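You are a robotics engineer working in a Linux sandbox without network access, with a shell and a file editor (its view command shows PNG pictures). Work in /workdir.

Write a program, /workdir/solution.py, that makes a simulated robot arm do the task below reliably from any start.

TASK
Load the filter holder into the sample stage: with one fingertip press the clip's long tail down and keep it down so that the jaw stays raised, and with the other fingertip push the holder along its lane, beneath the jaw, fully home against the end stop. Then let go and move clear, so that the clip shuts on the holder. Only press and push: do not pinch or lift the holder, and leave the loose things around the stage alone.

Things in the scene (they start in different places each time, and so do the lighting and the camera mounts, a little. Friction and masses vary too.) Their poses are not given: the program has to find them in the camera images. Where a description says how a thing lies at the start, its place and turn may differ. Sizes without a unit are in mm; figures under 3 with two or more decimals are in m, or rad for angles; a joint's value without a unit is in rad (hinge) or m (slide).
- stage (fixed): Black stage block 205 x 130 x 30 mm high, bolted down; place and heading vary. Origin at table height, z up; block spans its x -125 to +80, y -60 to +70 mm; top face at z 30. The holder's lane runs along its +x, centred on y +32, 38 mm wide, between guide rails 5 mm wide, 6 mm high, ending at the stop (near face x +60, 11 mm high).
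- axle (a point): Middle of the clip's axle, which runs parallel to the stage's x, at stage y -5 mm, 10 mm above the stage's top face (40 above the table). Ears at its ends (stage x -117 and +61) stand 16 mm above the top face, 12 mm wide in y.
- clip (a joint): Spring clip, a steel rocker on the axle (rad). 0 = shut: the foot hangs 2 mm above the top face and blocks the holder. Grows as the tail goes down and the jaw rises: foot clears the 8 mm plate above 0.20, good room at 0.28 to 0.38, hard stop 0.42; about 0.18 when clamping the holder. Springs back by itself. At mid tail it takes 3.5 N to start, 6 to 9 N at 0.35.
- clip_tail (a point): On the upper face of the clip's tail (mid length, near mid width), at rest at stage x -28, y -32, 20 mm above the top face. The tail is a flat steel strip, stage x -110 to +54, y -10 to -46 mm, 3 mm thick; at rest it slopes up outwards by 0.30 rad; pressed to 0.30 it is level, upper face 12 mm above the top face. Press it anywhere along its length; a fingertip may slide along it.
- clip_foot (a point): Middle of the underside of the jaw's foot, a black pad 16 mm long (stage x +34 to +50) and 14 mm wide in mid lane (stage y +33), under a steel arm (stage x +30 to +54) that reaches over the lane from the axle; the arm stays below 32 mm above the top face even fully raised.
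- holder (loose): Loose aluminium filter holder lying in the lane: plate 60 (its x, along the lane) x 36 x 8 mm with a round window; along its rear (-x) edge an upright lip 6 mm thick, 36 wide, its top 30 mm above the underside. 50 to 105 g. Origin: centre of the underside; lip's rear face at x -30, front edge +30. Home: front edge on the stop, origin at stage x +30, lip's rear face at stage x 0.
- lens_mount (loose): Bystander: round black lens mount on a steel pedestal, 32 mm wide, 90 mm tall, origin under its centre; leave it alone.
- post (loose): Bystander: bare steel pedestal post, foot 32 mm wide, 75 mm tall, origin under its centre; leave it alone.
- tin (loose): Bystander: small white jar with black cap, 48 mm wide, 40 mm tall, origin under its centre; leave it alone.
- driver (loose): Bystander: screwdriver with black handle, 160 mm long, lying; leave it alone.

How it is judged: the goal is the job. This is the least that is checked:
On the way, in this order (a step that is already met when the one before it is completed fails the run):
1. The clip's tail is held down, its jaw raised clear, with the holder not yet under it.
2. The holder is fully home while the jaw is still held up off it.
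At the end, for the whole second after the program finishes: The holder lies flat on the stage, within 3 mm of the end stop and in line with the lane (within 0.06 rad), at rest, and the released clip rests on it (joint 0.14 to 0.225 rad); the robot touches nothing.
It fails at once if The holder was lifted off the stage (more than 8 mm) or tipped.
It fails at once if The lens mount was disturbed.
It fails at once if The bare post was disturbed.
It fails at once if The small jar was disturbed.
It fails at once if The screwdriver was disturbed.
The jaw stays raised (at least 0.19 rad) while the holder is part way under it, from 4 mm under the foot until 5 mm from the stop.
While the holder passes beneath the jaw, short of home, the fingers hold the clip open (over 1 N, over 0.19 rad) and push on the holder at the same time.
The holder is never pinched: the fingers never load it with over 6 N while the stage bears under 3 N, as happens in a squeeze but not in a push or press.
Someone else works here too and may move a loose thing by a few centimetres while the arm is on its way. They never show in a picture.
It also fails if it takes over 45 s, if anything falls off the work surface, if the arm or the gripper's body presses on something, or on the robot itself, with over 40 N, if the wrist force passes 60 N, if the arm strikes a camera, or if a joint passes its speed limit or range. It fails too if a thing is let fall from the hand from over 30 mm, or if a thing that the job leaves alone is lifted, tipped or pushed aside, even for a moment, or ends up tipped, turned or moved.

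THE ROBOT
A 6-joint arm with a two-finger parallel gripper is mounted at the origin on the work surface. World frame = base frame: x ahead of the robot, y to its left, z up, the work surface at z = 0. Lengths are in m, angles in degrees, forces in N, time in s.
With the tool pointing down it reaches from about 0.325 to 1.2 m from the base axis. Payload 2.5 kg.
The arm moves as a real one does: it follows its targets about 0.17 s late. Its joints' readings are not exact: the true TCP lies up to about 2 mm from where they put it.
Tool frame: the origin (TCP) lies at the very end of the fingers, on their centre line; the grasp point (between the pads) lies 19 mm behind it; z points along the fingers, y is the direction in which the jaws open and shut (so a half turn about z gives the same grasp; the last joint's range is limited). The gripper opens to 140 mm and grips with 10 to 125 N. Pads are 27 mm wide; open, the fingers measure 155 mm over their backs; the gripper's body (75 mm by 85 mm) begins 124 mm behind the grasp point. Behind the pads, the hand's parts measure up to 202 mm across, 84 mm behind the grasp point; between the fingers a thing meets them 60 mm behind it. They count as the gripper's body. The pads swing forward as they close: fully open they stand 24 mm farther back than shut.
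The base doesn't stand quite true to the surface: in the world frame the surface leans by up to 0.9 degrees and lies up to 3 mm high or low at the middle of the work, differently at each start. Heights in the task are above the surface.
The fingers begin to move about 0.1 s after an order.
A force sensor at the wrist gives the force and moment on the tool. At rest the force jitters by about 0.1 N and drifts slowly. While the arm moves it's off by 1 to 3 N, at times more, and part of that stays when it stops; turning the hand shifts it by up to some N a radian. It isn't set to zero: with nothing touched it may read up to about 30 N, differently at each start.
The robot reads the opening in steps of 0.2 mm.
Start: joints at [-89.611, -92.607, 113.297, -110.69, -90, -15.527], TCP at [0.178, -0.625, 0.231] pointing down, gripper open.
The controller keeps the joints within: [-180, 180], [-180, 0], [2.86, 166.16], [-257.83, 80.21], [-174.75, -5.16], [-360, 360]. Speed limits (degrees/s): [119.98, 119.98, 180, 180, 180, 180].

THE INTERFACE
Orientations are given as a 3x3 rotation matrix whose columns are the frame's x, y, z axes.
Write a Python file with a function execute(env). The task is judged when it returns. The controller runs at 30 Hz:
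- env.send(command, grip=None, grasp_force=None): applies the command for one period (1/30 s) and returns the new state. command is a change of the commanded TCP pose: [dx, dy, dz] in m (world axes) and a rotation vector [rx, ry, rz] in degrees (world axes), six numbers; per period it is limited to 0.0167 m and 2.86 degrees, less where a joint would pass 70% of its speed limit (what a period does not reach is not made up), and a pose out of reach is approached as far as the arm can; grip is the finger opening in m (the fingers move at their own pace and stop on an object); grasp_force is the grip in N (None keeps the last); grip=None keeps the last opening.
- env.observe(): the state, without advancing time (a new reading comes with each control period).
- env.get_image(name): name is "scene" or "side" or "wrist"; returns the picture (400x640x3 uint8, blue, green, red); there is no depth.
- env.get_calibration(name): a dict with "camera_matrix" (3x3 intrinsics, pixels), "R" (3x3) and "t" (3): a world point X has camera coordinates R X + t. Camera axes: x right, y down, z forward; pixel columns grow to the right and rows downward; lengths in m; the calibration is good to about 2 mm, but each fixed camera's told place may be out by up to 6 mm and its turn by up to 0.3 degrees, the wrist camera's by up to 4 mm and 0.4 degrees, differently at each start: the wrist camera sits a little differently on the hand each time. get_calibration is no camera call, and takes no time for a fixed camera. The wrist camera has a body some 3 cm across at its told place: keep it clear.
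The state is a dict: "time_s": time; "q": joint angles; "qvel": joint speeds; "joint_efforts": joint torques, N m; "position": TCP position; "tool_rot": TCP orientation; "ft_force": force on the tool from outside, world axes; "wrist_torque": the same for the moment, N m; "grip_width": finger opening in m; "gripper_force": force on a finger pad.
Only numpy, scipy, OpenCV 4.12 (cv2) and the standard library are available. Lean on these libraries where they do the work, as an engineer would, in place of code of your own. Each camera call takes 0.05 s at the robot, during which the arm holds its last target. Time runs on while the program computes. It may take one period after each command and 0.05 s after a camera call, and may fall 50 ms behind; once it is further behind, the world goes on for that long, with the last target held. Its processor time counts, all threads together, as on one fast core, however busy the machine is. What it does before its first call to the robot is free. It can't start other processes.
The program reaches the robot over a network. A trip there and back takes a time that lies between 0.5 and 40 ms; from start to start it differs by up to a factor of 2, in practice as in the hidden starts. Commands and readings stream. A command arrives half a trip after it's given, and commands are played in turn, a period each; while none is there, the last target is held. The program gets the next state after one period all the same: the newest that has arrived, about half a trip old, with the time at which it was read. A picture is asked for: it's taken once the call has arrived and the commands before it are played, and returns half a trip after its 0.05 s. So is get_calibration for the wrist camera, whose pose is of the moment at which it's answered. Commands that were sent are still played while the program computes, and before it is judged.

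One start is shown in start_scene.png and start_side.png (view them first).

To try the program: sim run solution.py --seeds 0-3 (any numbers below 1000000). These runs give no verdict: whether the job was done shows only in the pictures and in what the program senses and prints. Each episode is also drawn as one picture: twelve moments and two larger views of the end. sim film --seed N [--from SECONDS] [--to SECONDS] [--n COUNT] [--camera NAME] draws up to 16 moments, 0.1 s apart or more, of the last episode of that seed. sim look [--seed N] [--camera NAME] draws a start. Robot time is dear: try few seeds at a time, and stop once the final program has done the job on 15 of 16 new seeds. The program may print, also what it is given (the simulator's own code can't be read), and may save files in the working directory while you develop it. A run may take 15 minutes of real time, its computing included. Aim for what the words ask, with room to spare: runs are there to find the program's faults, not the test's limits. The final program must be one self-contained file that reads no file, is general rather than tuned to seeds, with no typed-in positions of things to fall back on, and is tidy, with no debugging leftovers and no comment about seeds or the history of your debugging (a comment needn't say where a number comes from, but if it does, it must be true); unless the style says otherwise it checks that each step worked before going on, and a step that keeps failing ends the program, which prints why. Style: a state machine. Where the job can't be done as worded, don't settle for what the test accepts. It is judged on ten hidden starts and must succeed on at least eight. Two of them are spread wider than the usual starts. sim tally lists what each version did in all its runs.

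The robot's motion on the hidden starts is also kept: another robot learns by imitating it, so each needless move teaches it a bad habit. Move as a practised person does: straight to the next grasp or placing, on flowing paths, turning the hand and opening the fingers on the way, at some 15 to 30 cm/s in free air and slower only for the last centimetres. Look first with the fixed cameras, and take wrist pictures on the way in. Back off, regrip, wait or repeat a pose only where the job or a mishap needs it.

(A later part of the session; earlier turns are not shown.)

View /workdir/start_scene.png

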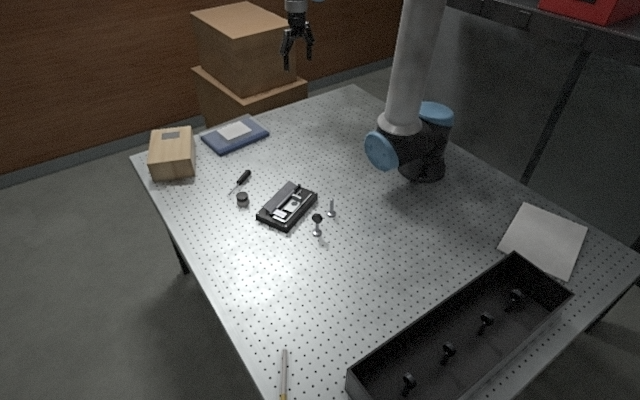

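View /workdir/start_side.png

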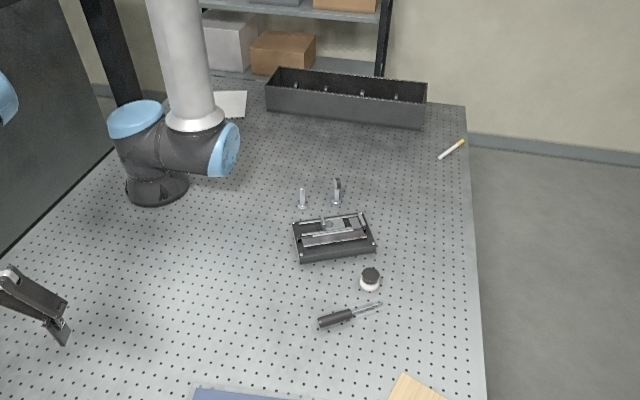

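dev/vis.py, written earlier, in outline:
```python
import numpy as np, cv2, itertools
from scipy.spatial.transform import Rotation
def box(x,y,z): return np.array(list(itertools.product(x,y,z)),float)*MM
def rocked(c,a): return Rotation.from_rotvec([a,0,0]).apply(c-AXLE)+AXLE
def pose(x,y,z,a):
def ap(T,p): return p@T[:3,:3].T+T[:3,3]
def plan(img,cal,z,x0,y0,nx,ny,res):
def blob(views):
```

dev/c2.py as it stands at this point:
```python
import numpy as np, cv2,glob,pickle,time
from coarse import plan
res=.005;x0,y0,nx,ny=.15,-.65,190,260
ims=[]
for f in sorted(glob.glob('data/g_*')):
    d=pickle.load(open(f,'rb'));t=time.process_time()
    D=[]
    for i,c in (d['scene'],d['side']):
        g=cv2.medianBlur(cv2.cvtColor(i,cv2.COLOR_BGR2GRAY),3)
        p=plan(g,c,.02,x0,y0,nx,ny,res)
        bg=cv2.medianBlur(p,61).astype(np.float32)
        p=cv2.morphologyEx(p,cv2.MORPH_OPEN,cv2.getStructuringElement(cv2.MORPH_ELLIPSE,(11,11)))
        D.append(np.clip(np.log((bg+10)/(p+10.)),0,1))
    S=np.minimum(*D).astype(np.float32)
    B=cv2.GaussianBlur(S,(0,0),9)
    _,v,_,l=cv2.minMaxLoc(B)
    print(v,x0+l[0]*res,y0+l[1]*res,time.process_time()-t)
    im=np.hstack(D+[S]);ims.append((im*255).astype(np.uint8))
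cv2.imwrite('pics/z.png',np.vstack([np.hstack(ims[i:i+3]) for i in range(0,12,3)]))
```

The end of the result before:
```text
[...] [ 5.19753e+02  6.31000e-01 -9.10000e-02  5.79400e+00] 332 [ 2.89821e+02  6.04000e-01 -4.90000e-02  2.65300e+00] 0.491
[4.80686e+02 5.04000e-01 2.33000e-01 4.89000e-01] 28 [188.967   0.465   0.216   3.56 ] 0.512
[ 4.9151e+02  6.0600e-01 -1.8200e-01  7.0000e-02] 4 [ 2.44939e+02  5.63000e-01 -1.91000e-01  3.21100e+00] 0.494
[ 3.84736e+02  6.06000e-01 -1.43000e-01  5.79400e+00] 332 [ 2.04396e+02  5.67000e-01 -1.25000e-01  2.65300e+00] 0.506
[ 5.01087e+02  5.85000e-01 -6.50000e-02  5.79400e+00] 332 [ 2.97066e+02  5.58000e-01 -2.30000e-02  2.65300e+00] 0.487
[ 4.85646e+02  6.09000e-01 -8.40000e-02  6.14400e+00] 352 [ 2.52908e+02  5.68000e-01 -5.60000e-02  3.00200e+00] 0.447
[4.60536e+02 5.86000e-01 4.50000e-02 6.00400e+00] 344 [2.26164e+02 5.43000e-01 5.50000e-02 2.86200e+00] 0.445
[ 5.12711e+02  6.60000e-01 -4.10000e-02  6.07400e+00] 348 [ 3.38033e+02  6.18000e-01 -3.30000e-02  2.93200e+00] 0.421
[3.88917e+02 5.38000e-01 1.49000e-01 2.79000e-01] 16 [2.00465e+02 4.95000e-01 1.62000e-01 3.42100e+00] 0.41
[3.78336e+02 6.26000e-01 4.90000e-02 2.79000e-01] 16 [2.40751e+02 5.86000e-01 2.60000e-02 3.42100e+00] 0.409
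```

```bash
cd /workdir; sed '/^if __name__/,$d' dev/vis.py > dev/hover.py; cat >> dev/hover.py <<'E'
import pickle,time
def execute(env):
    s=env.observe();d={'s':s,'shots':[],'log':[]}
    for n in ('scene','side','wrist'): d[n]=(env.get_image(n),env.get_calibration(n))
    _,x,y,a=coarse([d['scene'],d['side']])[0]
    T=pose(x,y,0,a);d['T']=T
    Rg=T[:3,:3]@np.diag([1,-1,-1.])
    st={'p':s['position'].copy(),'R':s['tool_rot'].copy()}
    def go(p,dur,g):
        dp=p-st['p'];dr=Rotation.from_matrix(Rg@st['R'].T).as_rotvec(degrees=True)
        u=np.linspace(0,1,int(dur*30)+1);u=u**3*(10-15*u+6*u*u)
        for k in np.diff(u): d['log'].append(env.send(np.r_[dp*k,dr*k],grip=g))
        st['p']=p;st['R']=Rg
        for k in range(10): d['log'].append(env.send(np.zeros(6)))
        d['shots'].append((env.get_image('wrist'),env.get_calibration('wrist'),env.observe()))
    go(ap(T,np.array([-.08,-.002,.15])),3.5,.062)
    go(ap(T,np.array([-.08,-.002,.11])),.6,.062)
    go(ap(T,np.array([-.08,-.002,.08])),.6,.062)
    pickle.dump(d,open('data/h_%d_%d.pkl'%(x*1000,y*1000),'wb'))
    print(x,y,a,st['p'],d['log'][-1])
E
sim run dev/hover.py --seeds 0-3; python -c "
import glob,pickle,cv2,numpy as np
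D=[pickle.load(open(f,'rb')) for f in sorted(glob.glob('data/h_*'))]
cv2.imwrite('pics/z.png',np.vstack([np.hstack([s[0] for s in d['shots']]) for d in D]))"
```

View /workdir/pics/z.png

```text
seed 0: ran (7.63 s, 0.1 s of it while the program computed)
  peaks (forces smoothed over 0.04 s; joint_speed as a share of its limit): {'wrist_N': 0.75, 'joint_speed': 0.35}
  printed:
    0.6324314858423535 -0.0861634239260293 5.724679946541401 [ 0.5635278  -0.04546598  0.08      ] {'time_s': 6.225, 'q': array([ -22.54121239,  -92.91655318,  131.05541594, -128.13391571,
            -90.00068795,    9.46457347]), 'qvel': array([-0.00563925,  0.11653947,  0.02304216, -0.33957842,  0.07451358,
            0.07786807]), 'joint_efforts': array([-3.72227261e-01, -3.32367727e+01, -3.85269324e+01, -4.23782166e+00,
           -2.43660943e-02,  1.99887236e-02]), 'position': array([ 0.56348841, -0.0454918 ,  0.08014744]), 'tool_rot': array([[ 8.47994576e-01, -5.30004898e-01, -8.43489892e-05],
           [-5.30004898e-01, -8.47994580e-01,  2.20095348e-05],
           [-8.31926469e-05,  2.60414113e-05, -9.99999996e-01]]), 'ft_force': array([  2.33870535,   7.29076525, -12.82094424]), 'wrist_torque': array([0.17859753, 0.01501375, 0.03860671]), 'gripper_force': 0.0, 'grip_width': 0.062059}
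seed 1: ran (7.66 s, 0.12 s of it while the program computed)
  peaks (forces smoothed over 0.04 s; joint_speed as a share of its limit): {'wrist_N': 0.78, 'joint_speed': 0.58}
  printed:
    0.5042136786532554 0.2331483721983879 0.4886921905584123 [0.43451681 0.19382475 0.08      ] {'time_s': 6.25, 'q': array([   2.58793599, -102.96397556,  139.23416665, -126.2656967 ,
            -90.0002688 ,  -25.41002925]), 'qvel': array([-0.00634342,  0.16548418,  0.23707662, -0.26582953,  0.03606514,
           -0.06848425]), 'joint_efforts': array([-4.05734033e-01, -1.65337940e+01, -3.96212845e+01, -4.25062702e+00,
           -7.97212374e-03, -1.48245008e-02]), 'position': array([0.43450505, 0.19381503, 0.08014996]), 'tool_rot': array([[ 8.82964262e-01,  4.69440205e-01, -7.81501471e-05],
           [ 4.69440206e-01, -8.82964265e-01, -8.22847898e-06],
           [-7.28665661e-05, -2.94213683e-05, -9.99999997e-01]]), 'ft_force': array([ 1.19920926, -4.77730094, -3.13739872]), 'wrist_torque': array([-0.02169315,  0.05536613, -0.07769556]), 'gripper_force': 0.0, 'grip_width': 0.062059}
seed 2: ran (7.7 s, 0.07 s of it while the program computed)
  peaks (forces smoothed over 0.04 s; joint_speed as a share of its limit): {'wrist_N': 0.76, 'joint_speed': 0.3}
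  printed:
    0.6055189630253963 -0.14297784812697717 5.794493116621174 [ 0.53394421 -0.10718602  0.08      ] {'time_s': 6.2667, 'q': array([ -29.98818804,  -95.08640523,  133.01806833, -127.92762388,
            -89.99934859,   -1.98605388]), 'qvel': array([-0.03150846,  0.21518392,  0.10438315, -0.36756037, -0.03345296,
           -0.04753843]), 'joint_efforts': array([-3.98334848e-01, -2.97067865e+01, -3.85821181e+01, -4.25734085e+00,
           -2.36327758e-02, -2.18643725e-02]), 'position': array([ 0.53389359, -0.10719815,  0.08015584]), 'tool_rot': array([[ 8.82930103e-01, -4.69504451e-01, -5.53776036e-05],
           [-4.69504449e-01, -8.82930105e-01,  4.50835114e-05],
           [-7.00614626e-05, -1.38055581e-05, -9.99999997e-01]]), 'ft_force': array([ -0.08821396,  -2.64876949, -10.79592605]), 'wrist_torque': array([ 0.16605443, -0.08871951,  0.02257769]), 'gripper_force': 0.0, 'grip_width': 0.062059}
seed 3: ran (7.72 s, 0.13 s of it while the program computed)
  peaks (forces smoothed over 0.04 s; joint_speed as a share of its limit): {'wrist_N': 0.74, 'joint_speed': 0.25}
  printed:
    0.6057939734995667 -0.18241829959205633 0.06981317007977318 [ 0.52612836 -0.18999395  0.08      ] {'time_s': 6.3, 'q': array([ -37.97820885,  -93.53316885,  131.62557591, -128.08826585,
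            -90.00314216,  -41.97830912]), 'qvel': array([-0.07580121,  0.20481606,  0.05119243, -0.3183942 , -0.12987973,
           -0.04069128]), 'joint_efforts': array([-5.20323781e-02, -3.30586149e+01, -3.81503793e+01, -4.21891526e+00,
           -5.03333378e-02,  4.52616728e-03]), 'position': array([ 0.5260788 , -0.18997717,  0.08014226]), 'tool_rot': array([[ 9.97563924e-01,  6.97582211e-02, -9.07196655e-05],
           [ 6.97582215e-02, -9.97563928e-01,  1.24886045e-06],
           [-9.04115476e-05, -7.57426065e-06, -9.99999996e-01]]), 'ft_force': array([ 2.97104069, -0.11317439,  0.28387026]), 'wrist_torque': array([ 0.00406223, -0.03304501,  0.00390161]), 'gripper_force': 0.0, 'grip_width': 0.062059}
seed 0 drawn, picture: /workdir/pics/film_16_0.png
seed 1 drawn, picture: /workdir/pics/film_16_1.png
seed 2 drawn, picture: /workdir/pics/film_16_2.png
seed 3 drawn, picture: /workdir/pics/film_16_3.png
4 run
```

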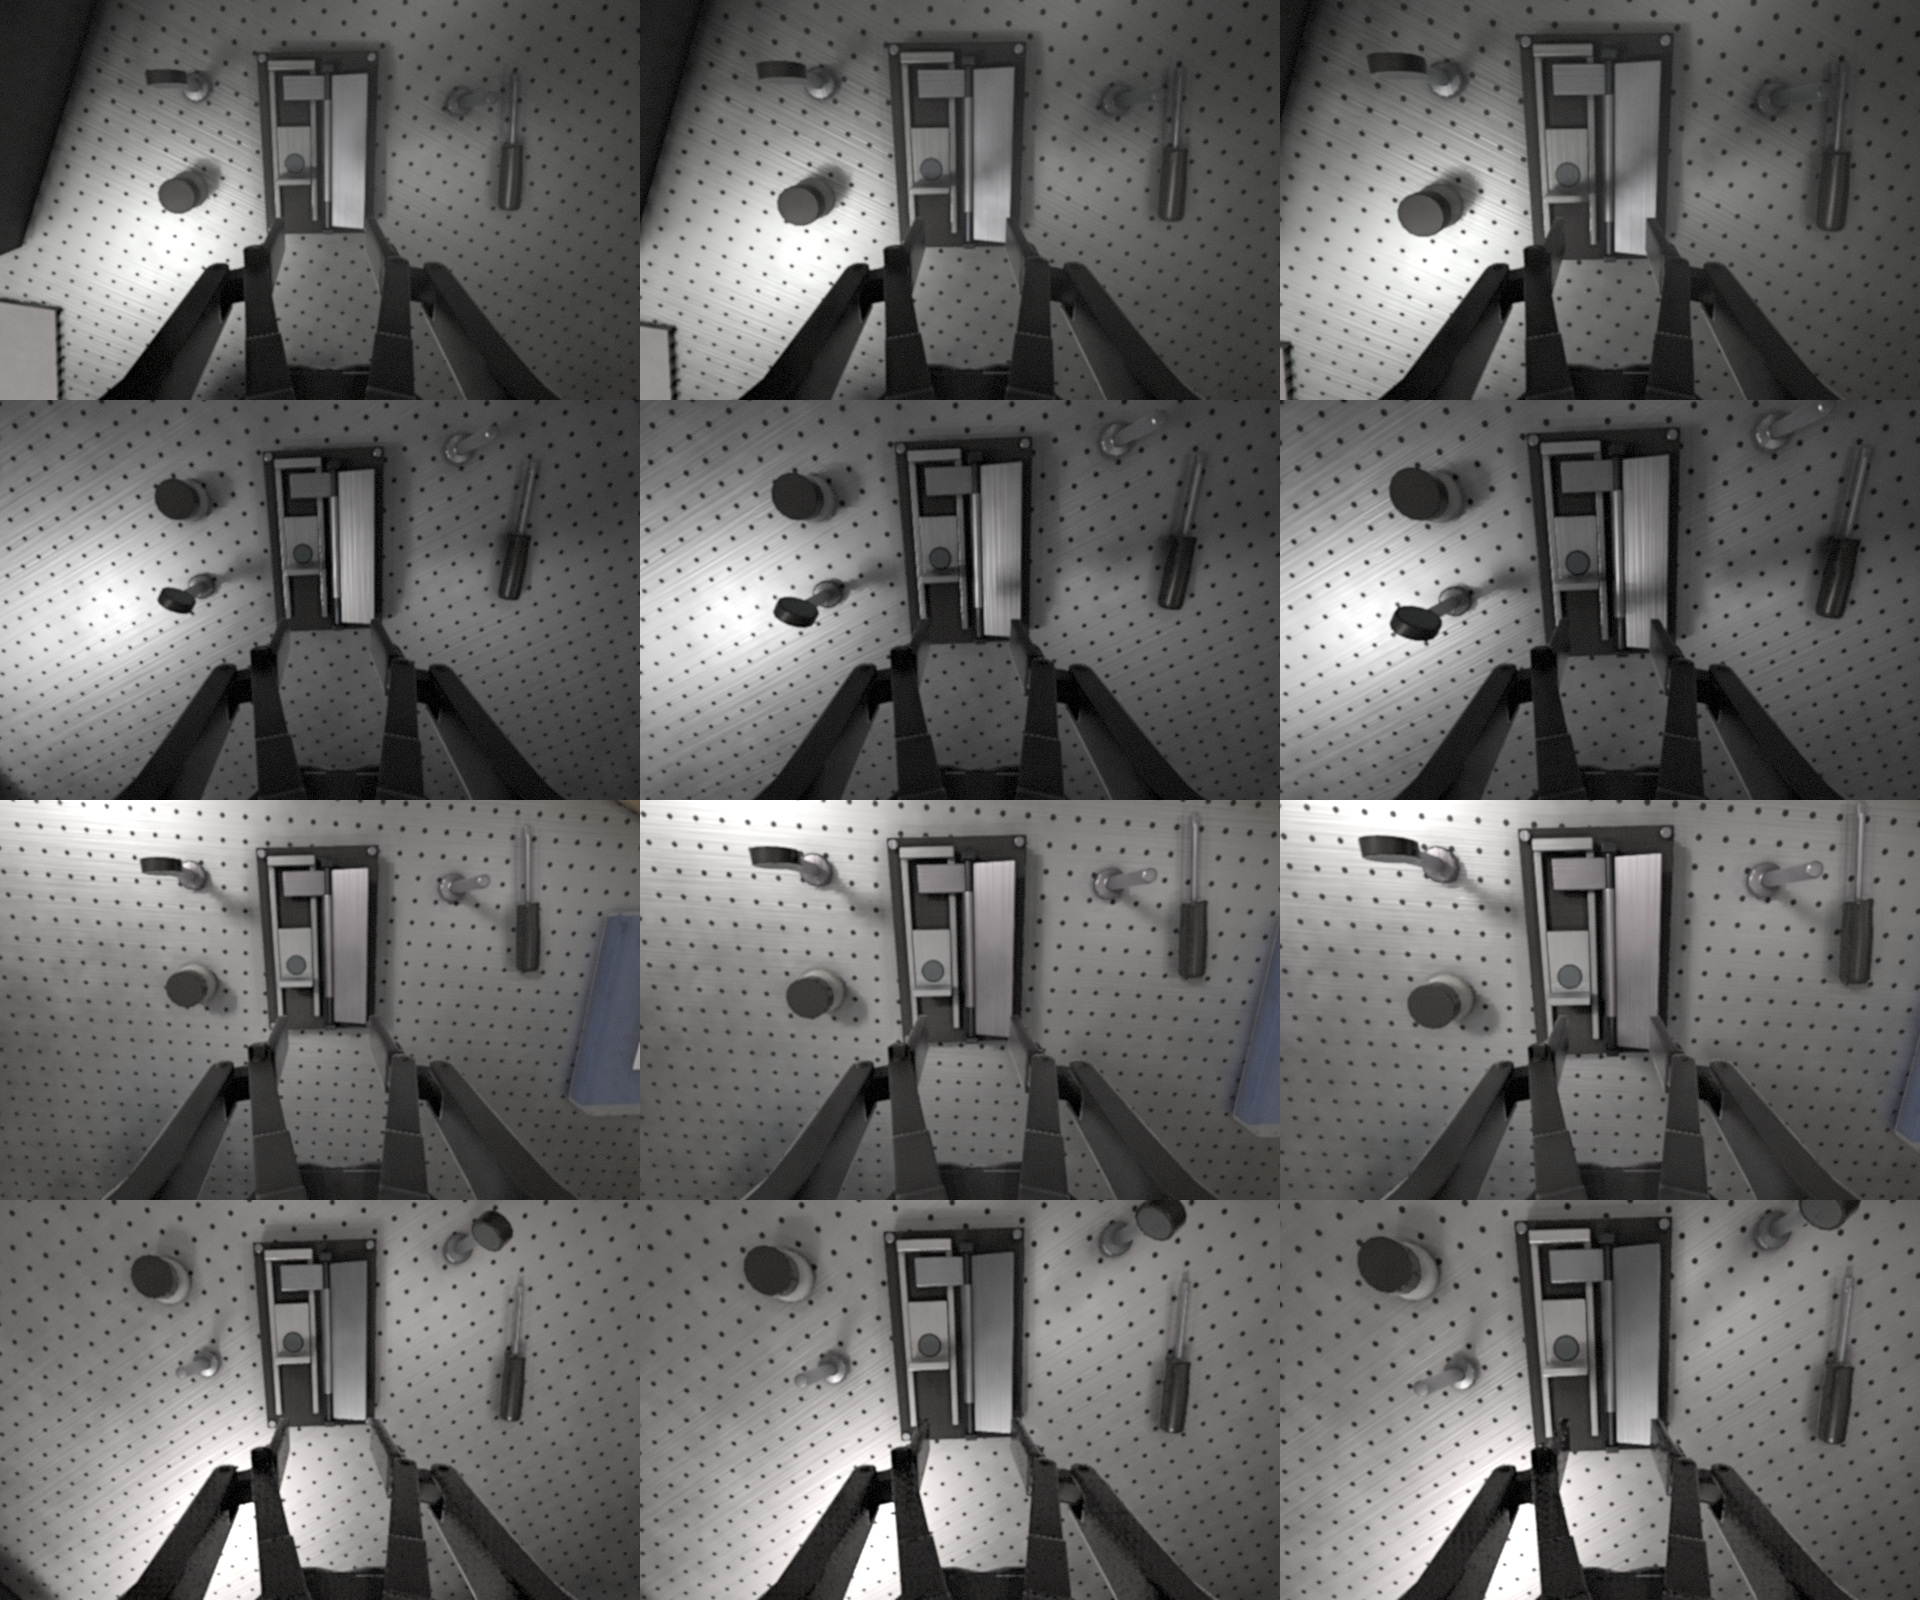

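```bash
cd /workdir; python -c "
import glob,pickle,cv2,numpy as np
D=[pickle.load(open(f,'rb')) for f in sorted(glob.glob('data/h_*'))]
cv2.imwrite('pics/z.png',np.hstack([cv2.resize(d['shots'][2][0][10:300,220:420],None,fx=4.5,fy=4.5,interpolation=cv2.INTER_CUBIC) for d in D[2:]]))
cv2.imwrite('pics/z2.png',np.vstack([cv2.resize(d['wrist'][0][200:330,130:520],None,fx=3,fy=3,interpolation=cv2.INTER_CUBIC) for d in D]))
import matplotlib
"; python - <<'E'
import glob,pickle,cv2,numpy as np
np.set_printoptions(precision=2,suppress=True,linewidth=150)
d=pickle.load(open(sorted(glob.glob('/workdir/data/h_*'))[0],'rb'))
for s in d['log'][::3]: print(round(s['time_s'],2),s['position']*1000,s['ft_force'],s['wrist_torque'],round(s['grip_width'],4))
E
```

View /workdir/pics/z.png

View /workdir/pics/z2.png

```text
0.38 [ 178.25 -625.09  231.2 ] [ 1.17 -7.11 -3.29] [ 0.02 -0.    0.02] 0.1399
0.48 [ 178.25 -625.1   231.24] [ 1.18 -7.19 -3.36] [ 0.01 -0.    0.02] 0.139
0.58 [ 178.33 -624.94  231.23] [ 1.16 -7.05 -3.5 ] [-0.01 -0.    0.02] 0.1156
0.68 [ 178.57 -624.06  231.11] [ 1.18 -7.15 -3.75] [-0.02 -0.    0.02] 0.0907
0.78 [ 179.3  -621.75  230.89] [ 1.09 -7.44 -3.79] [-0.03  0.    0.02] 0.0655
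0.88 [ 180.69 -617.21  230.41] [ 0.75 -7.58 -3.25] [-0.05  0.02  0.02] 0.0621
0.98 [ 182.98 -609.96  229.7 ] [ 1.38 -7.86 -3.23] [-0.06  0.01  0.02] 0.0621
1.08 [ 186.34 -599.39  228.67] [ 0.15 -7.48 -2.75] [-0.08  0.02  0.01] 0.0621
1.18 [ 190.77 -585.3   227.33] [-0.02 -7.92 -3.82] [-0.07  0.02  0.01] 0.0621
1.28 [ 196.4  -567.48  225.66] [ 1.49 -7.07 -2.78] [-0.07  0.04  0.  ] 0.0621
1.38 [ 203.28 -545.78  223.59] [ 2.24 -6.94 -2.52] [-0.07  0.04  0.01] 0.0621
1.48 [ 211.34 -520.44  221.2 ] [ 1.78 -6.83 -2.68] [-0.06  0.04 -0.  ] 0.0621
1.58 [ 220.55 -491.43  218.41] [ 0.76 -5.95 -4.51] [-0.06  0.03 -0.02] 0.0621
1.68 [ 230.85 -459.08  215.33] [ 0.76 -7.03 -3.11] [-0.04  0.03 -0.01] 0.0621
1.78 [ 242.13 -423.73  211.92] [ 0.12 -6.32 -2.3 ] [-0.04  0.03 -0.03] 0.0621
1.88 [ 254.28 -385.77  208.24] [ 0.51 -5.6  -1.25] [-0.04  0.03 -0.03] 0.0621
1.98 [ 267.11 -345.64  204.26] [ 0.76 -6.58 -2.8 ] [-0.04  0.04 -0.04] 0.0621
2.08 [ 280.49 -303.92  200.08] [ 3.23 -5.2  -3.04] [-0.02  0.03 -0.05] 0.0621
2.18 [ 294.22 -261.04  195.72] [ 3.3  -4.91 -3.7 ] [-0.    0.03 -0.06] 0.0621
2.28 [ 308.1  -217.59  191.24] [ 3.59 -5.55 -1.56] [ 0.01  0.03 -0.06] 0.0621
2.38 [ 321.9  -174.2   186.77] [ 2.16 -5.36 -2.18] [ 0.02  0.03 -0.07] 0.0621
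2.48 [ 335.4  -131.44  182.45] [ 3.01 -5.51 -4.13] [ 0.03  0.04 -0.08] 0.0621
2.58 [348.39 -89.72 178.17] [ 2.35 -3.87 -3.51] [ 0.04  0.04 -0.08] 0.0621
2.68 [360.77 -49.68 174.2 ] [ 1.71 -6.51 -2.03] [ 0.04  0.02 -0.08] 0.0621
2.78 [372.41 -11.69 170.49] [ 1.66 -4.82 -0.81] [ 0.06  0.03 -0.07] 0.0621
2.88 [383.25  23.81 167.04] [ 1.12 -4.05 -2.93] [ 0.06  0.03 -0.08] 0.0621
2.98 [393.15  56.42 163.87] [ 0.75 -4.88 -3.63] [ 0.06  0.03 -0.09] 0.0621
3.08 [402.03  85.76 160.99] [ 1.27 -4.8  -4.57] [ 0.07  0.02 -0.09] 0.0621
3.18 [409.79 111.61 158.4 ] [ 1.54 -4.85 -3.64] [ 0.07  0.04 -0.08] 0.0621
3.28 [416.44 133.71 156.18] [ 2.1  -4.   -3.97] [ 0.07  0.02 -0.09] 0.0621
3.38 [421.93 152.03 154.31] [ 1.45 -5.64 -3.79] [ 0.07  0.03 -0.09] 0.0621
3.48 [426.27 166.57 152.8 ] [ 1.9  -4.44 -3.78] [ 0.05  0.03 -0.08] 0.0621
3.58 [429.56 177.45 151.69] [ 1.08 -4.8  -4.29] [ 0.06  0.03 -0.08] 0.0621
3.68 [431.86 185.08 150.91] [ 1.05 -4.58 -4.14] [ 0.03  0.04 -0.09] 0.0621
3.78 [433.27 189.82 150.43] [ 1.65 -4.16 -3.24] [ 0.03  0.04 -0.08] 0.0621
3.88 [434.05 192.3  150.21] [ 1.19 -4.8  -3.3 ] [-0.    0.05 -0.08] 0.0621
3.98 [434.34 193.32 150.06] [ 1.16 -4.71 -3.3 ] [-0.01  0.06 -0.08] 0.0621
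4.08 [434.46 193.7  150.02] [ 1.2  -4.93 -3.16] [-0.02  0.06 -0.09] 0.0621
4.18 [434.52 193.77 150.02] [ 1.26 -4.94 -3.27] [-0.01  0.05 -0.07] 0.0621
4.38 [434.48 193.84 149.97] [ 1.26 -4.89 -3.23] [-0.03  0.06 -0.08] 0.0621
4.48 [434.59 193.81 149.56] [ 1.17 -4.89 -2.71] [-0.03  0.05 -0.09] 0.0621
4.58 [434.73 193.83 146.23] [ 1.52 -5.29 -1.96] [-0.02  0.05 -0.08] 0.0621
4.68 [434.79 193.84 138.53] [ 1.73 -5.56 -2.96] [-0.03  0.05 -0.09] 0.0621
4.78 [434.67 193.84 128.02] [ 1.33 -5.42 -3.47] [-0.02  0.05 -0.08] 0.0621
4.88 [434.52 193.82 118.55] [ 1.35 -5.19 -3.85] [-0.03  0.05 -0.08] 0.0621
4.98 [434.32 193.8  112.92] [ 0.9  -5.42 -3.39] [-0.03  0.06 -0.09] 0.0621
5.08 [434.35 193.82 110.88] [ 1.07 -4.68 -3.41] [-0.02  0.06 -0.08] 0.0621
5.18 [434.47 193.84 110.27] [ 1.29 -4.81 -3.  ] [-0.02  0.05 -0.1 ] 0.0621
5.38 [434.51 193.84 110.04] [ 1.27 -4.84 -3.06] [-0.03  0.05 -0.08] 0.0621
5.48 [434.55 193.83 109.91] [ 1.23 -4.74 -2.94] [-0.03  0.06 -0.08] 0.0621
5.58 [434.66 193.84 108.4 ] [ 1.5  -4.75 -2.7 ] [-0.02  0.06 -0.09] 0.0621
5.68 [434.73 193.85 103.68] [ 1.33 -4.74 -3.14] [-0.02  0.06 -0.08] 0.0621
5.78 [434.69 193.84  96.24] [ 1.47 -4.59 -3.59] [-0.02  0.05 -0.08] 0.0621
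5.88 [434.54 193.82  88.53] [ 1.16 -4.87 -3.82] [-0.03  0.06 -0.08] 0.0621
5.98 [434.41 193.8   83.26] [ 0.45 -5.36 -3.89] [-0.03  0.06 -0.08] 0.0621
6.08 [434.39 193.81  81.  ] [ 1.62 -5.11 -3.29] [-0.02  0.05 -0.08] 0.0621
6.18 [434.49 193.8   80.33] [ 1.22 -4.91 -3.22] [-0.02  0.06 -0.08] 0.0621
Traceback (most recent call last):
  File "<string>", line 6, in <module>
    import matplotlib
ModuleNotFoundError: No module named 'matplotlib'
```

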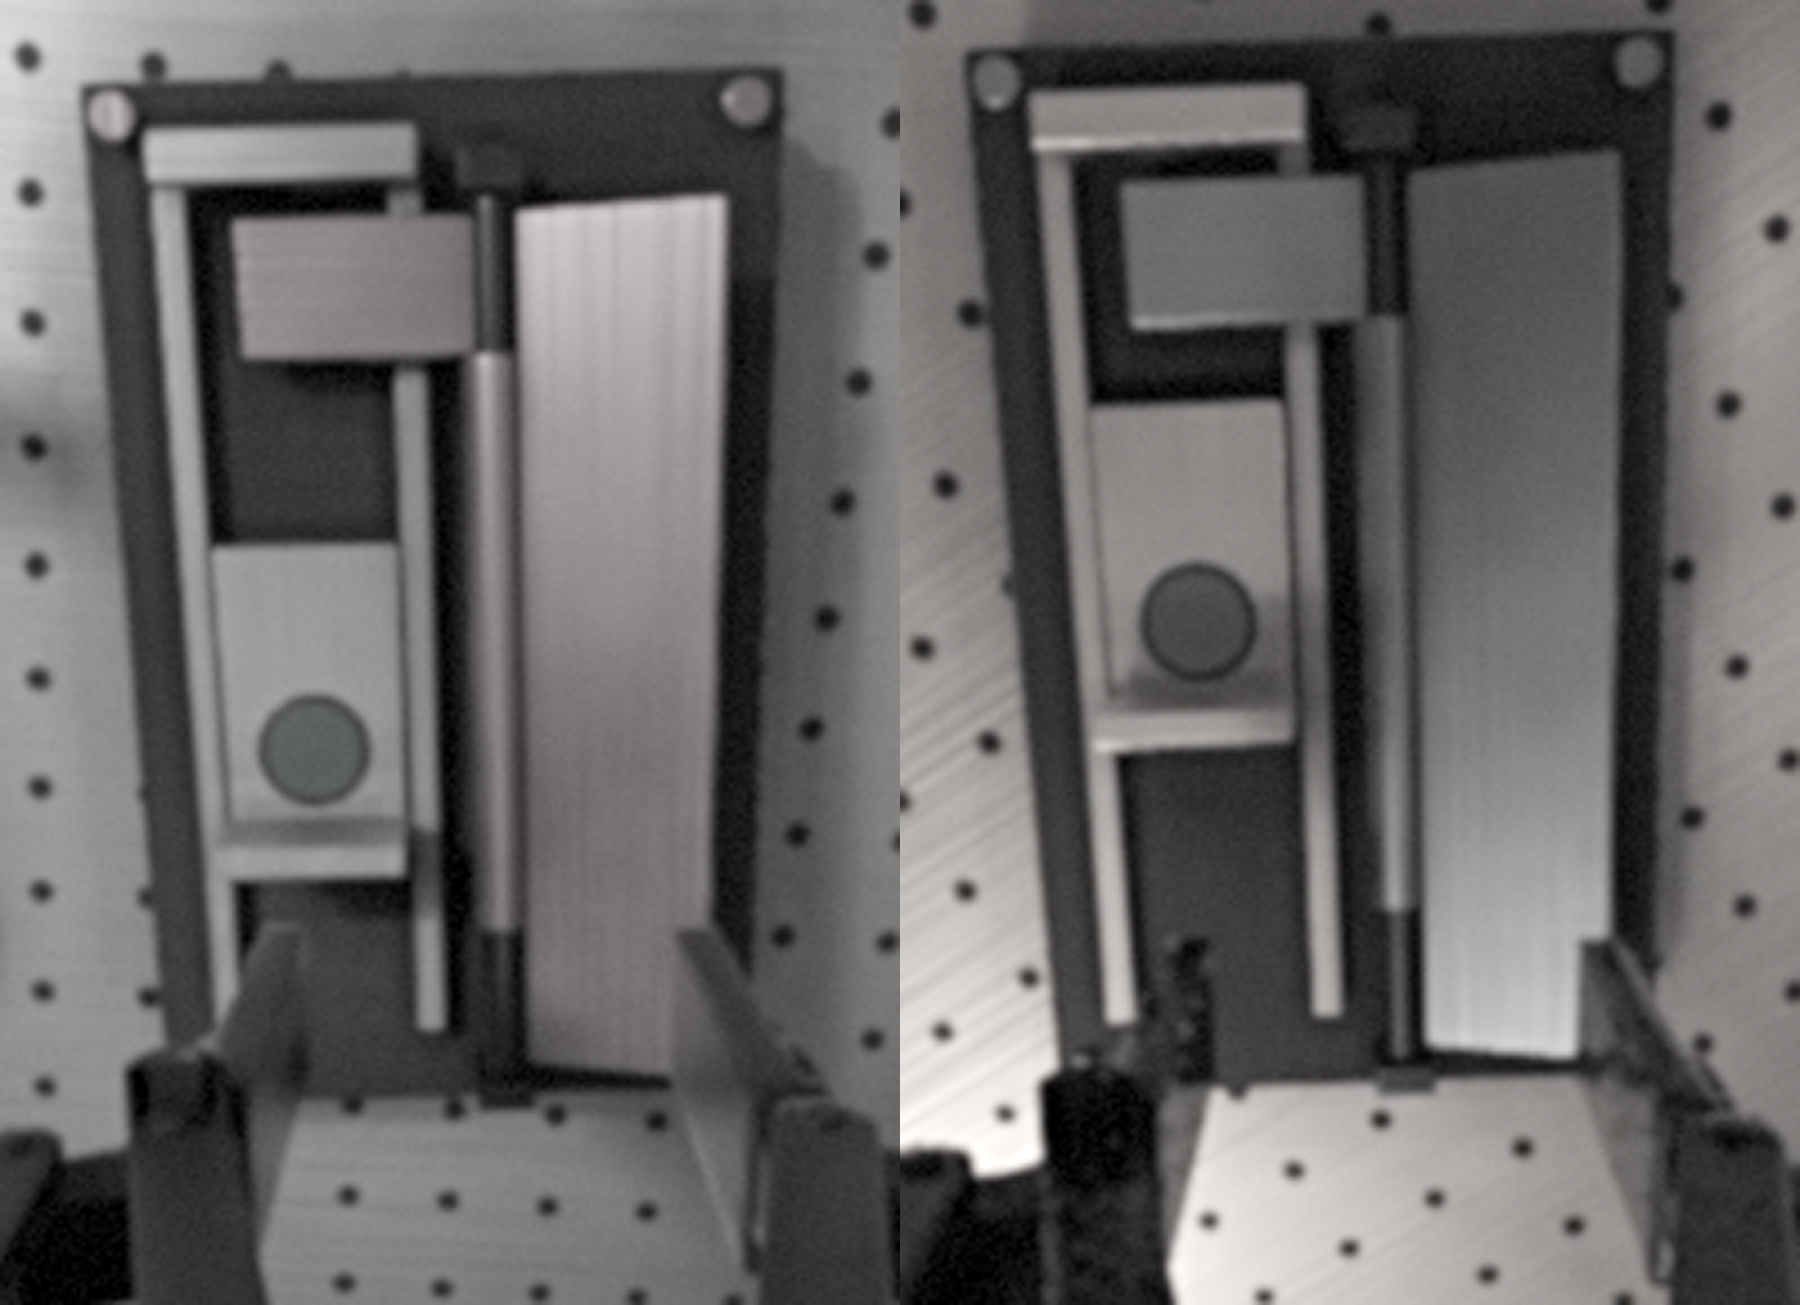

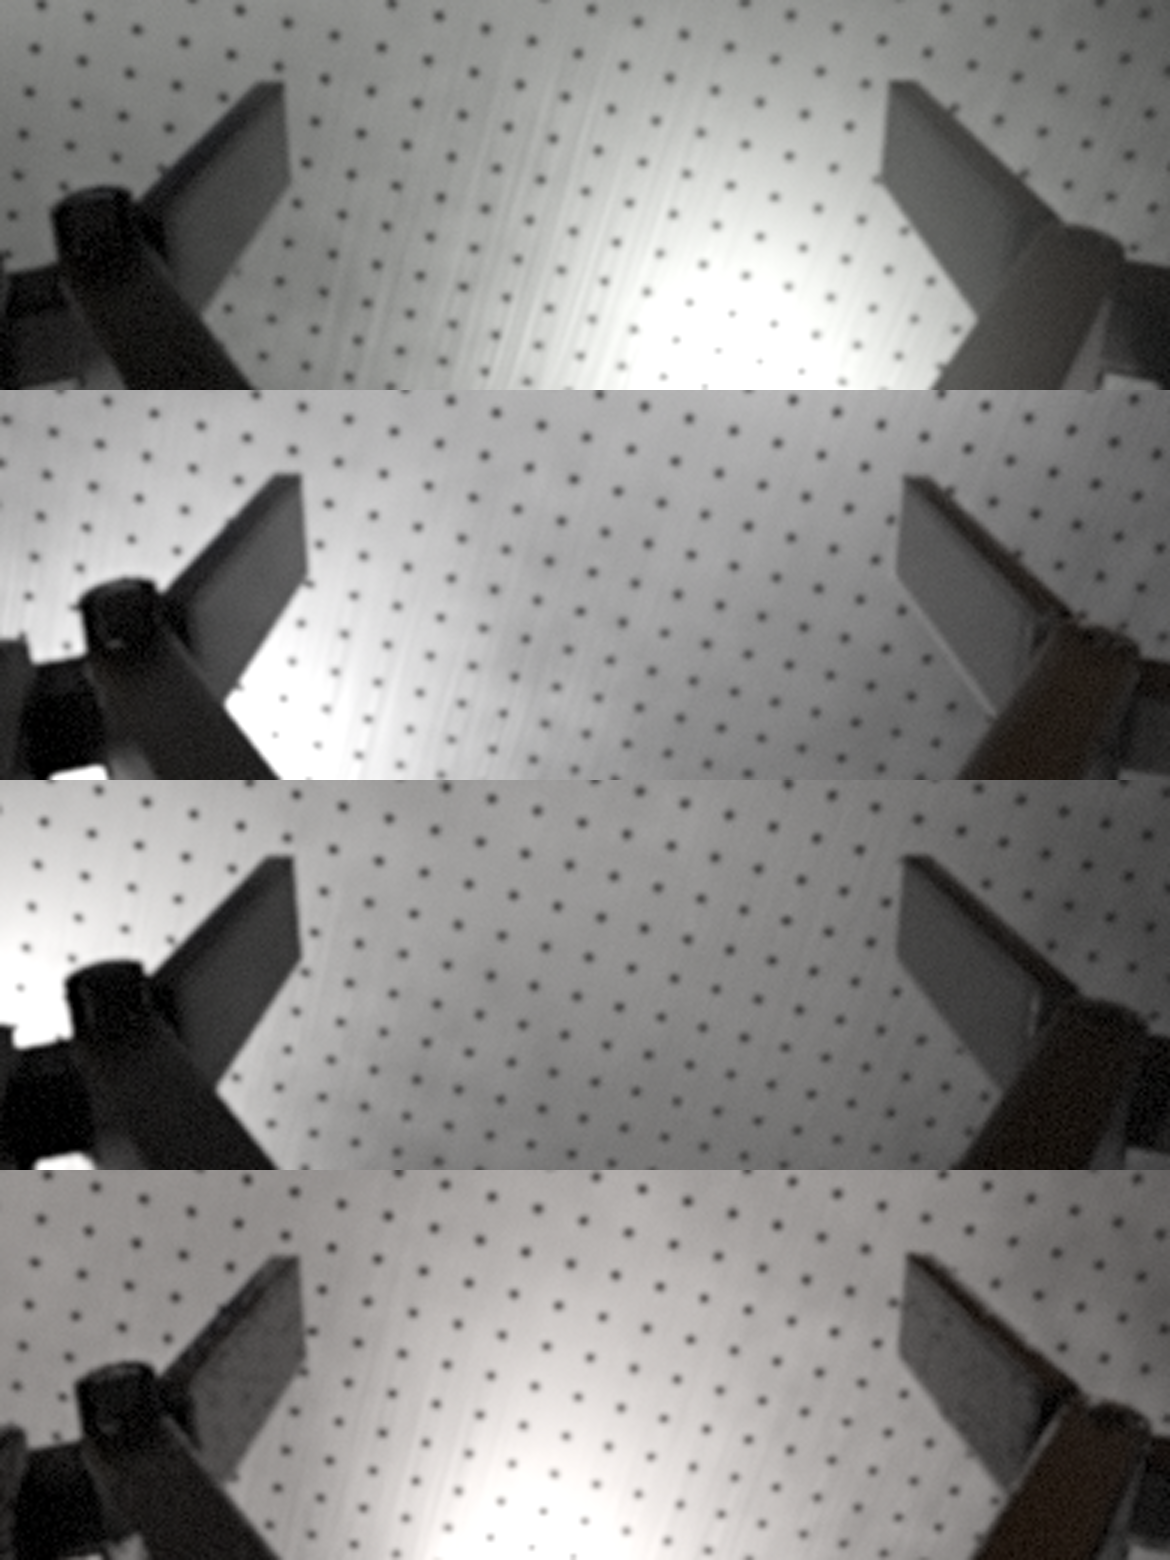

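```bash
cd /workdir; cat > dev/fit.py <<'E'
from vis import *
from scipy.optimize import least_squares
import glob,pickle
np.set_printoptions(precision=2,suppress=True,linewidth=170)
def rigid(v):
    T=np.eye(4);T[:3,:3]=Rotation.from_rotvec(v[3:]).as_matrix();T[:3,3]=v[:3];return T
def edges(*segs,step=4):
    out=[]
    for k,(a,b,n) in enumerate(segs):
        a,b=np.array(a,float),np.array(b,float);L=np.linalg.norm(b-a);m=max(3,int(L/step))
        p=a+np.outer((np.arange(m)+.5)/m,b-a)
        out.append(np.stack([p,p+(b-a)/L,p+n],1))
    return np.concatenate(out)*MM,np.concatenate([[k]*len(o) for k,o in enumerate(out)])
def proj(K,p): q=p@K.T;return q[...,:2]/q[...,2:]
def find(g,uv,reach):
    p=uv[:,0];t=uv[:,1]-p;t/=np.linalg.norm(t,axis=1)[:,None];n=t[:,::-1]*[1,-1];n*=np.sign(((uv[:,2]-p)*n).sum(1))[:,None]
    s=np.arange(-reach-1,reach+1.01,.25)
    pr=0
    for k in(-1,0,1):
        m=(p[:,None]+k*t[:,None]+s[None,:,None]*n[:,None]).astype(np.float32)
        pr=pr+cv2.remap(g,m,None,cv2.INTER_CUBIC)/3
    d=(pr[:,8:]-pr[:,:-8]);i=d.argmax(1);r=np.arange(len(p))
    ok=(i>0)&(i<d.shape[1]-1)&(d[r,i]>3+.05*pr[r,i+4])
    i=np.clip(i,1,d.shape[1]-2);a,b,c=d[r,i-1],d[r,i],d[r,i+1]
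    off=s[i+4]+.25*.5*(a-c)/np.minimum(a-2*b+c,-1e-6)
    return p+n*off[:,None],n,ok
def fit(g,K,model,sig,reaches=(6,3,2),x=None):
    x=np.zeros(len(sig)) if x is None else x/sig
    for r in reaches:
        q,n,ok=find(g,proj(K,model(x*sig)),r)
        def f(x):
            e=((proj(K,model(x*sig)[:,0])-q)*n).sum(1)[ok]
            c=r*.2
            return np.r_[np.sign(e)*c*np.sqrt(np.log1p((e/c)**2))/.5,x]
        x=least_squares(f,x,method='lm',max_nfev=60).x
    q,n,ok=find(g,proj(K,model(x*sig)),4)
    return x*sig,((q-proj(K,model(x*sig)[:,0]))*n).sum(1),ok
X,Y=np.array([1,0,0]),np.array([0,1,0])
def rk(p,a=-.3): return rocked(np.array(p)*MM,a)/MM
S={'b+y':((-100,70,30),(75,70,30),Y),'b-y':((-100,-60,30),(75,-60,30),-Y),'b+x':((80,-55,30),(80,65,30),X),'b-x':((-125,-30,30),(-125,30,30),-X),
'railo':((-95,56,36),(55,56,36),-Y),'raili':((-95,8,33),(25,8,33),Y),'tailo':(rk((-90,-46,41.5)),rk((50,-46,41.5)),Y),'taili':(rk((-100,-10,41.5)),rk((50,-10,41.5)),-Y),
'tail+x':(rk((54,-43,41.5)),rk((54,-13,41.5)),-X),'tail-x':(rk((-110,-35,41.5)),rk((-110,-13,41.5)),X)}
U={'stop':((68,11,41),(68,53,41),-X),'stopn':((60,16,30),(60,48,30),X),'arm-x':((30,16,42),(30,38,42),X),'arm+x':((54,16,46),(54,38,46),-X),'armtip':((32,40,46),(52,40,46),-Y),'railend':((-105,9,36),(-105,12,36),X),'stopy':((61,56,41),(67,56,41),-Y)}
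def cam(c): T=np.eye(4);T[:3,:3]=c['R'];T[:3,3]=c['t'];return T
def tcp(s): T=np.eye(4);T[:3,:3]=s['tool_rot'];T[:3,3]=s['position'];return T
if __name__=='__main__':
  E,_=edges(*S.values());A,ids=edges(*S.values(),*U.values())
  print(list(S)+list(U))
  for f in sorted(glob.glob('data/h_*')):
    d=pickle.load(open(f,'rb'))
    for im,c,s in d['shots']:
        g=cv2.cvtColor(im,cv2.COLOR_BGR2GRAY).astype(np.float32);K=c['camera_matrix'];T=cam(c)@d['T']
        x,e,ok=fit(g,K,lambda v:ap(T@rigid(v),E),np.array([.01,.01,.01,.01,.01,.04]),(9,6,3,2))
        uv=proj(K,ap(T@rigid(x),A));q,n,ok=find(g,uv,4);e=((q-uv[:,0])*n).sum(1)
        print(x[:3]*1000,np.degrees(x[3:]),np.array([np.median(e[(ids==k)&ok]) if ((ids==k)&ok).any() else np.nan for k in range(ids.max()+1)]))
  for f in sorted(glob.glob('data/g_*')):
    d=pickle.load(open(f,'rb'));im,c=d['wrist'];g=cv2.cvtColor(im,cv2.COLOR_BGR2GRAY).astype(np.float32);K=c['camera_matrix'];T=cam(c)@tcp(d['s'])
    F,ids=edges(*[e for s in(1,-1) for e in [((-11,70*s,-24),(11,70*s,-24),-s*Y),((13.5,71.5*s,-24),(13.5,76*s,-24),X),((13.5,77.5*s,-27),(13.5,77.5*s,-60),s*Y),((-13.5,70*s,-27),(-13.5,70*s,-50),-s*Y)]],step=2)
    x,e,ok=fit(g,K,lambda v:ap(T,F+v),np.array([.004]*3),(8,4,2))
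    print(x*1000,ok.mean().round(2),np.array([np.median(e[(ids==k)&ok]) for k in range(ids.max()+1)]))
E
python dev/fit.py
```

```text
['b+y', 'b-y', 'b+x', 'b-x', 'railo', 'raili', 'tailo', 'taili', 'tail+x', 'tail-x', 'stop', 'stopn', 'arm-x', 'arm+x', 'armtip', 'railend', 'stopy']
[-5.62  1.74 -2.84] [1.13 0.75 0.54] [-0.16 -0.28 -0.08  0.03 -1.03  0.14 -1.13  0.12 -0.19 -1.31 -1.28  1.73  0.05  0.53 -1.09 -1.2  -0.82]
[-5.87  1.65 -3.02] [1.37 0.82 0.54] [-0.18 -0.23 -0.11  0.11 -1.26  0.22 -1.05  0.19 -0.32 -1.44 -1.59  2.46 -0.09  0.66 -1.48 -1.13 -0.86]
[-5.92  1.58 -3.1 ] [1.24 0.83 0.55] [-0.19 -0.14 -0.04  0.06 -1.32  0.16 -1.45  0.2  -0.3  -1.77 -1.89  3.42  0.17  0.9  -1.47 -1.53 -1.  ]
[-2.13 -6.63 -6.45] [1.21 0.63 2.32] [-0.08 -0.42  0.02  0.11 -1.69 -0.32 -1.37 -0.14 -0.17 -1.58 -1.5   1.99 -0.23  0.09 -1.95 -1.14 -1.22]
[-2.24 -6.58 -6.51] [1.28 0.76 2.31] [-0.03 -0.35 -0.02  0.17 -1.81 -0.34 -1.51 -0.16 -0.24 -1.81 -1.81  2.71 -0.35  0.31 -2.   -1.36 -1.19]
[-2.31 -6.59 -6.36] [1.33 0.77 2.34] [-0.02 -0.24 -0.09  0.16 -2.   -0.27 -1.54 -0.09 -0.21 -2.06 -1.78  3.49 -0.25  0.69 -2.14 -1.72 -1.61]
[-0.44  1.2  -4.52] [2.01 0.41 1.48] [-0.07 -0.53 -0.07 -0.07 -1.34  0.01 -1.04  0.12 -0.34 -1.73 -1.5   1.8  -0.49  0.27 -2.16 -1.11 -1.46]
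[-1.32  0.38 -1.55] [1.01 1.12 1.48] [-0.31 -1.32  0.02  0.5  -1.11  0.06 -0.76  0.04 -0.18 -0.09 -1.68  2.67 -0.52  0.47 -1.77  0.36 -1.49]
[-0.33  0.86 -4.28] [1.77 0.02 1.45] [-0.06 -0.46 -0.11  0.11 -1.68  0.05 -1.6   0.19 -0.35 -2.39 -1.79  3.24 -0.66  0.74 -2.23 -1.8  -1.85]
[ 4.68  3.24 -1.72] [2.19 0.6  1.86] [-0.05 -0.26 -0.03  0.14 -1.38 -0.01 -1.43  0.39 -1.08 -2.06 -2.01  2.02 -0.7  -0.19 -1.66 -1.66 -1.32]
[ 4.67  2.73 -1.32] [1.95 0.63 1.84] [-0.04 -0.26 -0.03  0.03 -1.51  0.   -1.62  0.28 -1.04 -2.19 -2.32  2.8  -0.27  0.11 -1.74 -1.94 -1.22]
[ 4.67  2.44 -1.13] [1.8  0.61 1.82] [-0.07 -0.28  0.02  0.12 -1.6  -0.02 -1.99  0.37 -1.26 -2.42 -2.54  3.63 -0.24  0.29 -1.66 -2.24 -1.3 ]
[-3.2   1.85 -4.67] 0.95 [-0.11  2.25 -0.2  -3.61  0.11  2.    0.06 -2.6 ]
[-3.   -1.64 -1.35] 1.0 [ 0.15  2.38  0.16 -2.98 -0.14  1.92 -0.12 -2.54]
[-4.03  2.33 -2.27] 1.0 [-0.28  1.44 -0.18 -3.03  0.24  2.59  0.22 -3.32]
[-2.26 -1.69 -3.59] 0.99 [ 0.17  1.97  0.19 -2.68 -0.27  1.71 -0.23 -2.96]
[-0.62  1.17 -5.12] 1.0 [ 0.02  2.16  0.06 -3.37 -0.12  2.1  -0.12 -2.84]
[-3.67  1.79 -3.15] 0.96 [-0.34  1.58 -0.26 -3.47  0.33  2.6   0.18 -3.12]
[-0.01  1.06 -0.32] 0.98 [-0.01  2.04 -0.   -3.3  -0.04  1.54 -0.1  -2.57]
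[-1.03  2.04 -6.44] 0.99 [ 0.05  1.91  0.05 -3.47 -0.12  1.93 -0.04 -3.08]
[-0.99  0.33 -4.39] 0.99 [ 0.04  2.27  0.01 -3.27 -0.07  1.68 -0.06 -2.59]
[ 2.1   1.91 -1.59] 0.99 [-0.17  1.68 -0.16 -2.93  0.24  2.31  0.22 -2.74]
[-1.34 -0.28 -4.76] 0.99 [-0.12  1.02 -1.29 -2.4   0.08  1.68  0.09 -3.2 ]
[-0.32  2.73 -4.22] 0.99 [-0.04  1.73  0.01 -2.85  0.02  2.02 -0.03 -2.52]
```

```bash
cd /workdir; cat > dev/grid.py <<'E'
from fit import *
from scipy.spatial import cKDTree
for f in sorted(glob.glob('data/h_*')):
  d=pickle.load(open(f,'rb'))
  for im,c,s in d['shots'][:1]:
    g=np.log(cv2.cvtColor(im,cv2.COLOR_BGR2GRAY).astype(np.float32)+5);K=c['camera_matrix']
    b=cv2.GaussianBlur(g,(0,0),4)-cv2.GaussianBlur(g,(0,0),1.3)
    n,l,st,ce=cv2.connectedComponentsWithStats((b>.12).astype(np.uint8))
    from scipy import ndimage
    ce=np.array(ndimage.center_of_mass(b-.12,l,range(1,n)))[:,::-1];st=st[1:]
    p=ce[(st[:,4]>6)&(st[:,4]<45)&(abs(st[:,2]-st[:,3])<3)]
    T=np.linalg.inv(cam(c))
    def W(v):
        r=(p-K[:2,2])/K[0,0];r=r*(1+v[0]*(r*r).sum(1)[:,None]);r=np.c_[r,np.ones(len(r))]@(rigid([0,0,0,v[1],v[2],v[3]])@T)[:3,:3].T
        return -r[:,:2]/r[:,2:]*(T[2,3]+v[4])+v[5:7]
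    w=W(np.zeros(7));cc=np.linalg.norm(w-np.median(w,0),axis=1)
    v=np.zeros(7);v[5:]=-np.angle(np.exp(2j*np.pi*w[cc<.1]/.025).sum(0))/2/np.pi*.025
    for R in (.1,.14,.2,.3,.5):
        k=np.round(W(v)/.025)*.025;m=cc<R
        v=least_squares(lambda v:np.r_[(W(v)-k)[m].ravel()*1000,v[0]*3],v,loss='cauchy',f_scale=.4).x
    e=np.linalg.norm(W(v)-k,axis=1)*1000
    print(len(p),'k1 %.4f'%v[0],np.degrees(v[1:4]),v[4]*1000,np.median(e),'stage frame tilt',np.degrees(-d['T'][:3,:3].T@v[1:4])[:2])
E
python dev/grid.py; sed -i 's/astype(np.float32);K/astype(np.float32);g=255*(g\/255)**2.2;K/; s/>3+.05\*pr/>.5+.1*pr/' dev/fit.py; python dev/fit.py
```

```text
467 k1 0.0002 [-0.16 -0.87 -0.24] -0.82555165588132 0.10770217306707802 stage frame tilt [0.55 0.69]
539 k1 0.0000 [-0.6   0.15  0.03] 1.668026118860743 0.10178808513009659 stage frame tilt [0.6  0.15]
496 k1 -0.0000 [-0.54  0.85 -0.15] -0.8232272991563206 0.1027399815724366 stage frame tilt [ 0.48 -0.89]
526 k1 -0.0002 [-0.96  0.14 -0.24] -3.573190755763283 0.09426829313646824 stage frame tilt [0.89 0.39]
['b+y', 'b-y', 'b+x', 'b-x', 'railo', 'raili', 'tailo', 'taili', 'tail+x', 'tail-x', 'stop', 'stopn', 'arm-x', 'arm+x', 'armtip', 'railend', 'stopy']
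[ 4.25  2.23 -1.19] [2.   0.33 0.51] [-0.25 -0.18  0.02  0.72 -0.47  0.52 -0.16  0.17  1.87   nan   nan -3.35   nan   nan -1.03   nan  0.71]
[-6.04  1.81 -1.61] [1.83 0.51 0.52] [-0.16 -0.28 -0.14 -0.19 -0.71  0.71 -0.21  0.26 -0.15 -0.34 -0.92  2.83  0.71  0.9  -1.11 -0.16 -0.29]
[ 2.18  2.38 -0.49] [2.54 0.9  0.43] [-1.07 -0.13 -0.05   nan -0.17  0.41 -0.15  0.19 -0.02   nan  2.86 -1.19   nan  1.91 -0.95   nan  1.55]
[-2.2  -6.36 -3.82] [ 1.66 -0.17  2.23] [-0.15 -0.24  0.14 -0.15 -0.95  0.53 -0.34  0.    0.14 -0.07 -0.93  2.4   0.64  0.53 -1.21 -0.02 -0.25]
[-2.37 -6.42 -4.2 ] [ 1.56 -0.03  2.2 ] [-0.16 -0.15 -0.02 -0.11 -1.05  0.46 -0.49  0.04  0.   -0.18 -1.05  3.08  0.68  0.9  -1.31 -0.12 -0.36]
[-2.56 -6.46 -4.32] [1.52 0.18 2.24] [-0.18 -0.18 -0.06 -0.1  -1.16  0.37 -0.53  0.08 -0.04 -0.26 -1.25  3.82  0.85  0.87 -1.57 -0.38 -0.52]
[-0.53  1.29 -2.13] [ 2.01 -0.22  1.34] [-0.22 -0.33 -0.1  -0.16 -0.47  0.56 -0.23  0.46 -0.14 -0.22 -0.91  2.39  0.4   0.87 -1.37  0.04 -0.53]
[-0.47  1.13 -2.5 ] [ 2.09 -0.37  1.36] [-0.19 -0.27  0.02  2.5  -0.7   0.64 -0.31  0.32 -0.14 -0.59 -1.04  3.03  0.44  1.04 -1.51 -0.32 -0.91]
[-0.45  0.96 -2.5 ] [ 2.07 -0.42  1.32] [-0.22 -0.32 -0.09  0.06 -0.88  0.74 -0.37  0.23 -0.12 -0.98 -0.99  3.54  0.41  1.43 -1.7  -0.58 -1.1 ]
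[4.46 3.27 0.81] [2.03 0.6  1.84] [-0.21 -0.23 -0.09 -0.28 -0.39  0.35 -0.7   0.64 -0.25 -0.56 -1.05  2.41 -0.27  0.67 -0.7  -0.47 -0.24]
[4.48 2.76 0.68] [1.78 0.61 1.82] [-0.22 -0.19 -0.11 -0.36 -0.52  0.43 -0.94  0.59 -0.38 -0.73 -1.32  3.1   0.19  1.03 -0.83 -0.67 -0.16]
[4.57 2.48 0.46] [1.81 0.53 1.83] [-0.17 -0.16 -0.16 -0.14 -0.73  0.51 -1.17  0.53 -0.48 -1.11 -1.51  3.55  0.27  1.25 -0.83 -1.09 -0.29]
[-2.57  1.94 -4.05] 0.98 [ 0.01  1.68  0.01 -2.61 -0.01  1.38 -0.06 -1.77]
[-2.52 -1.67 -0.64] 0.98 [ 0.08  1.9   0.12 -2.16 -0.16  1.31 -0.17 -1.85]
[-3.58  2.36 -1.59] 1.0 [-0.16  1.2  -0.14 -2.17  0.06  2.1   0.1  -2.93]
[-1.93 -1.73 -3.05] 1.0 [ 0.13  1.53  0.15 -2.04 -0.26  1.31 -0.24 -2.21]
[-0.18  1.17 -4.42] 1.0 [-0.1   1.69 -0.03 -2.51 -0.01  1.66 -0.03 -2.03]
[-2.85  2.01 -2.57] 0.98 [-0.09  0.6  -1.09 -2.42  0.05  1.64  0.03 -2.27]
[0.25 1.01 0.19] 0.99 [-0.04  1.79 -0.03 -2.73  0.1   1.34 -0.02 -2.08]
[-0.61  2.03 -5.68] 0.99 [ 0.08  1.6   0.1  -2.61 -0.2   1.21 -0.16 -2.45]
[-0.53  0.33 -3.68] 0.99 [-0.1   1.66 -0.15 -2.56  0.03  1.17 -0.03 -1.75]
[ 2.48  1.9  -0.96] 1.0 [-0.2   1.29 -0.23 -2.16  0.24  1.71  0.21 -2.09]
[-0.99 -0.26 -4.37] 0.98 [-0.09  0.87 -1.08 -1.91 -0.02  1.22  0.01 -2.71]
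[-0.01  2.71 -3.77] 0.99 [-0.1   1.48 -0.03 -2.37  0.04  1.58 -0.03 -2.  ]
```

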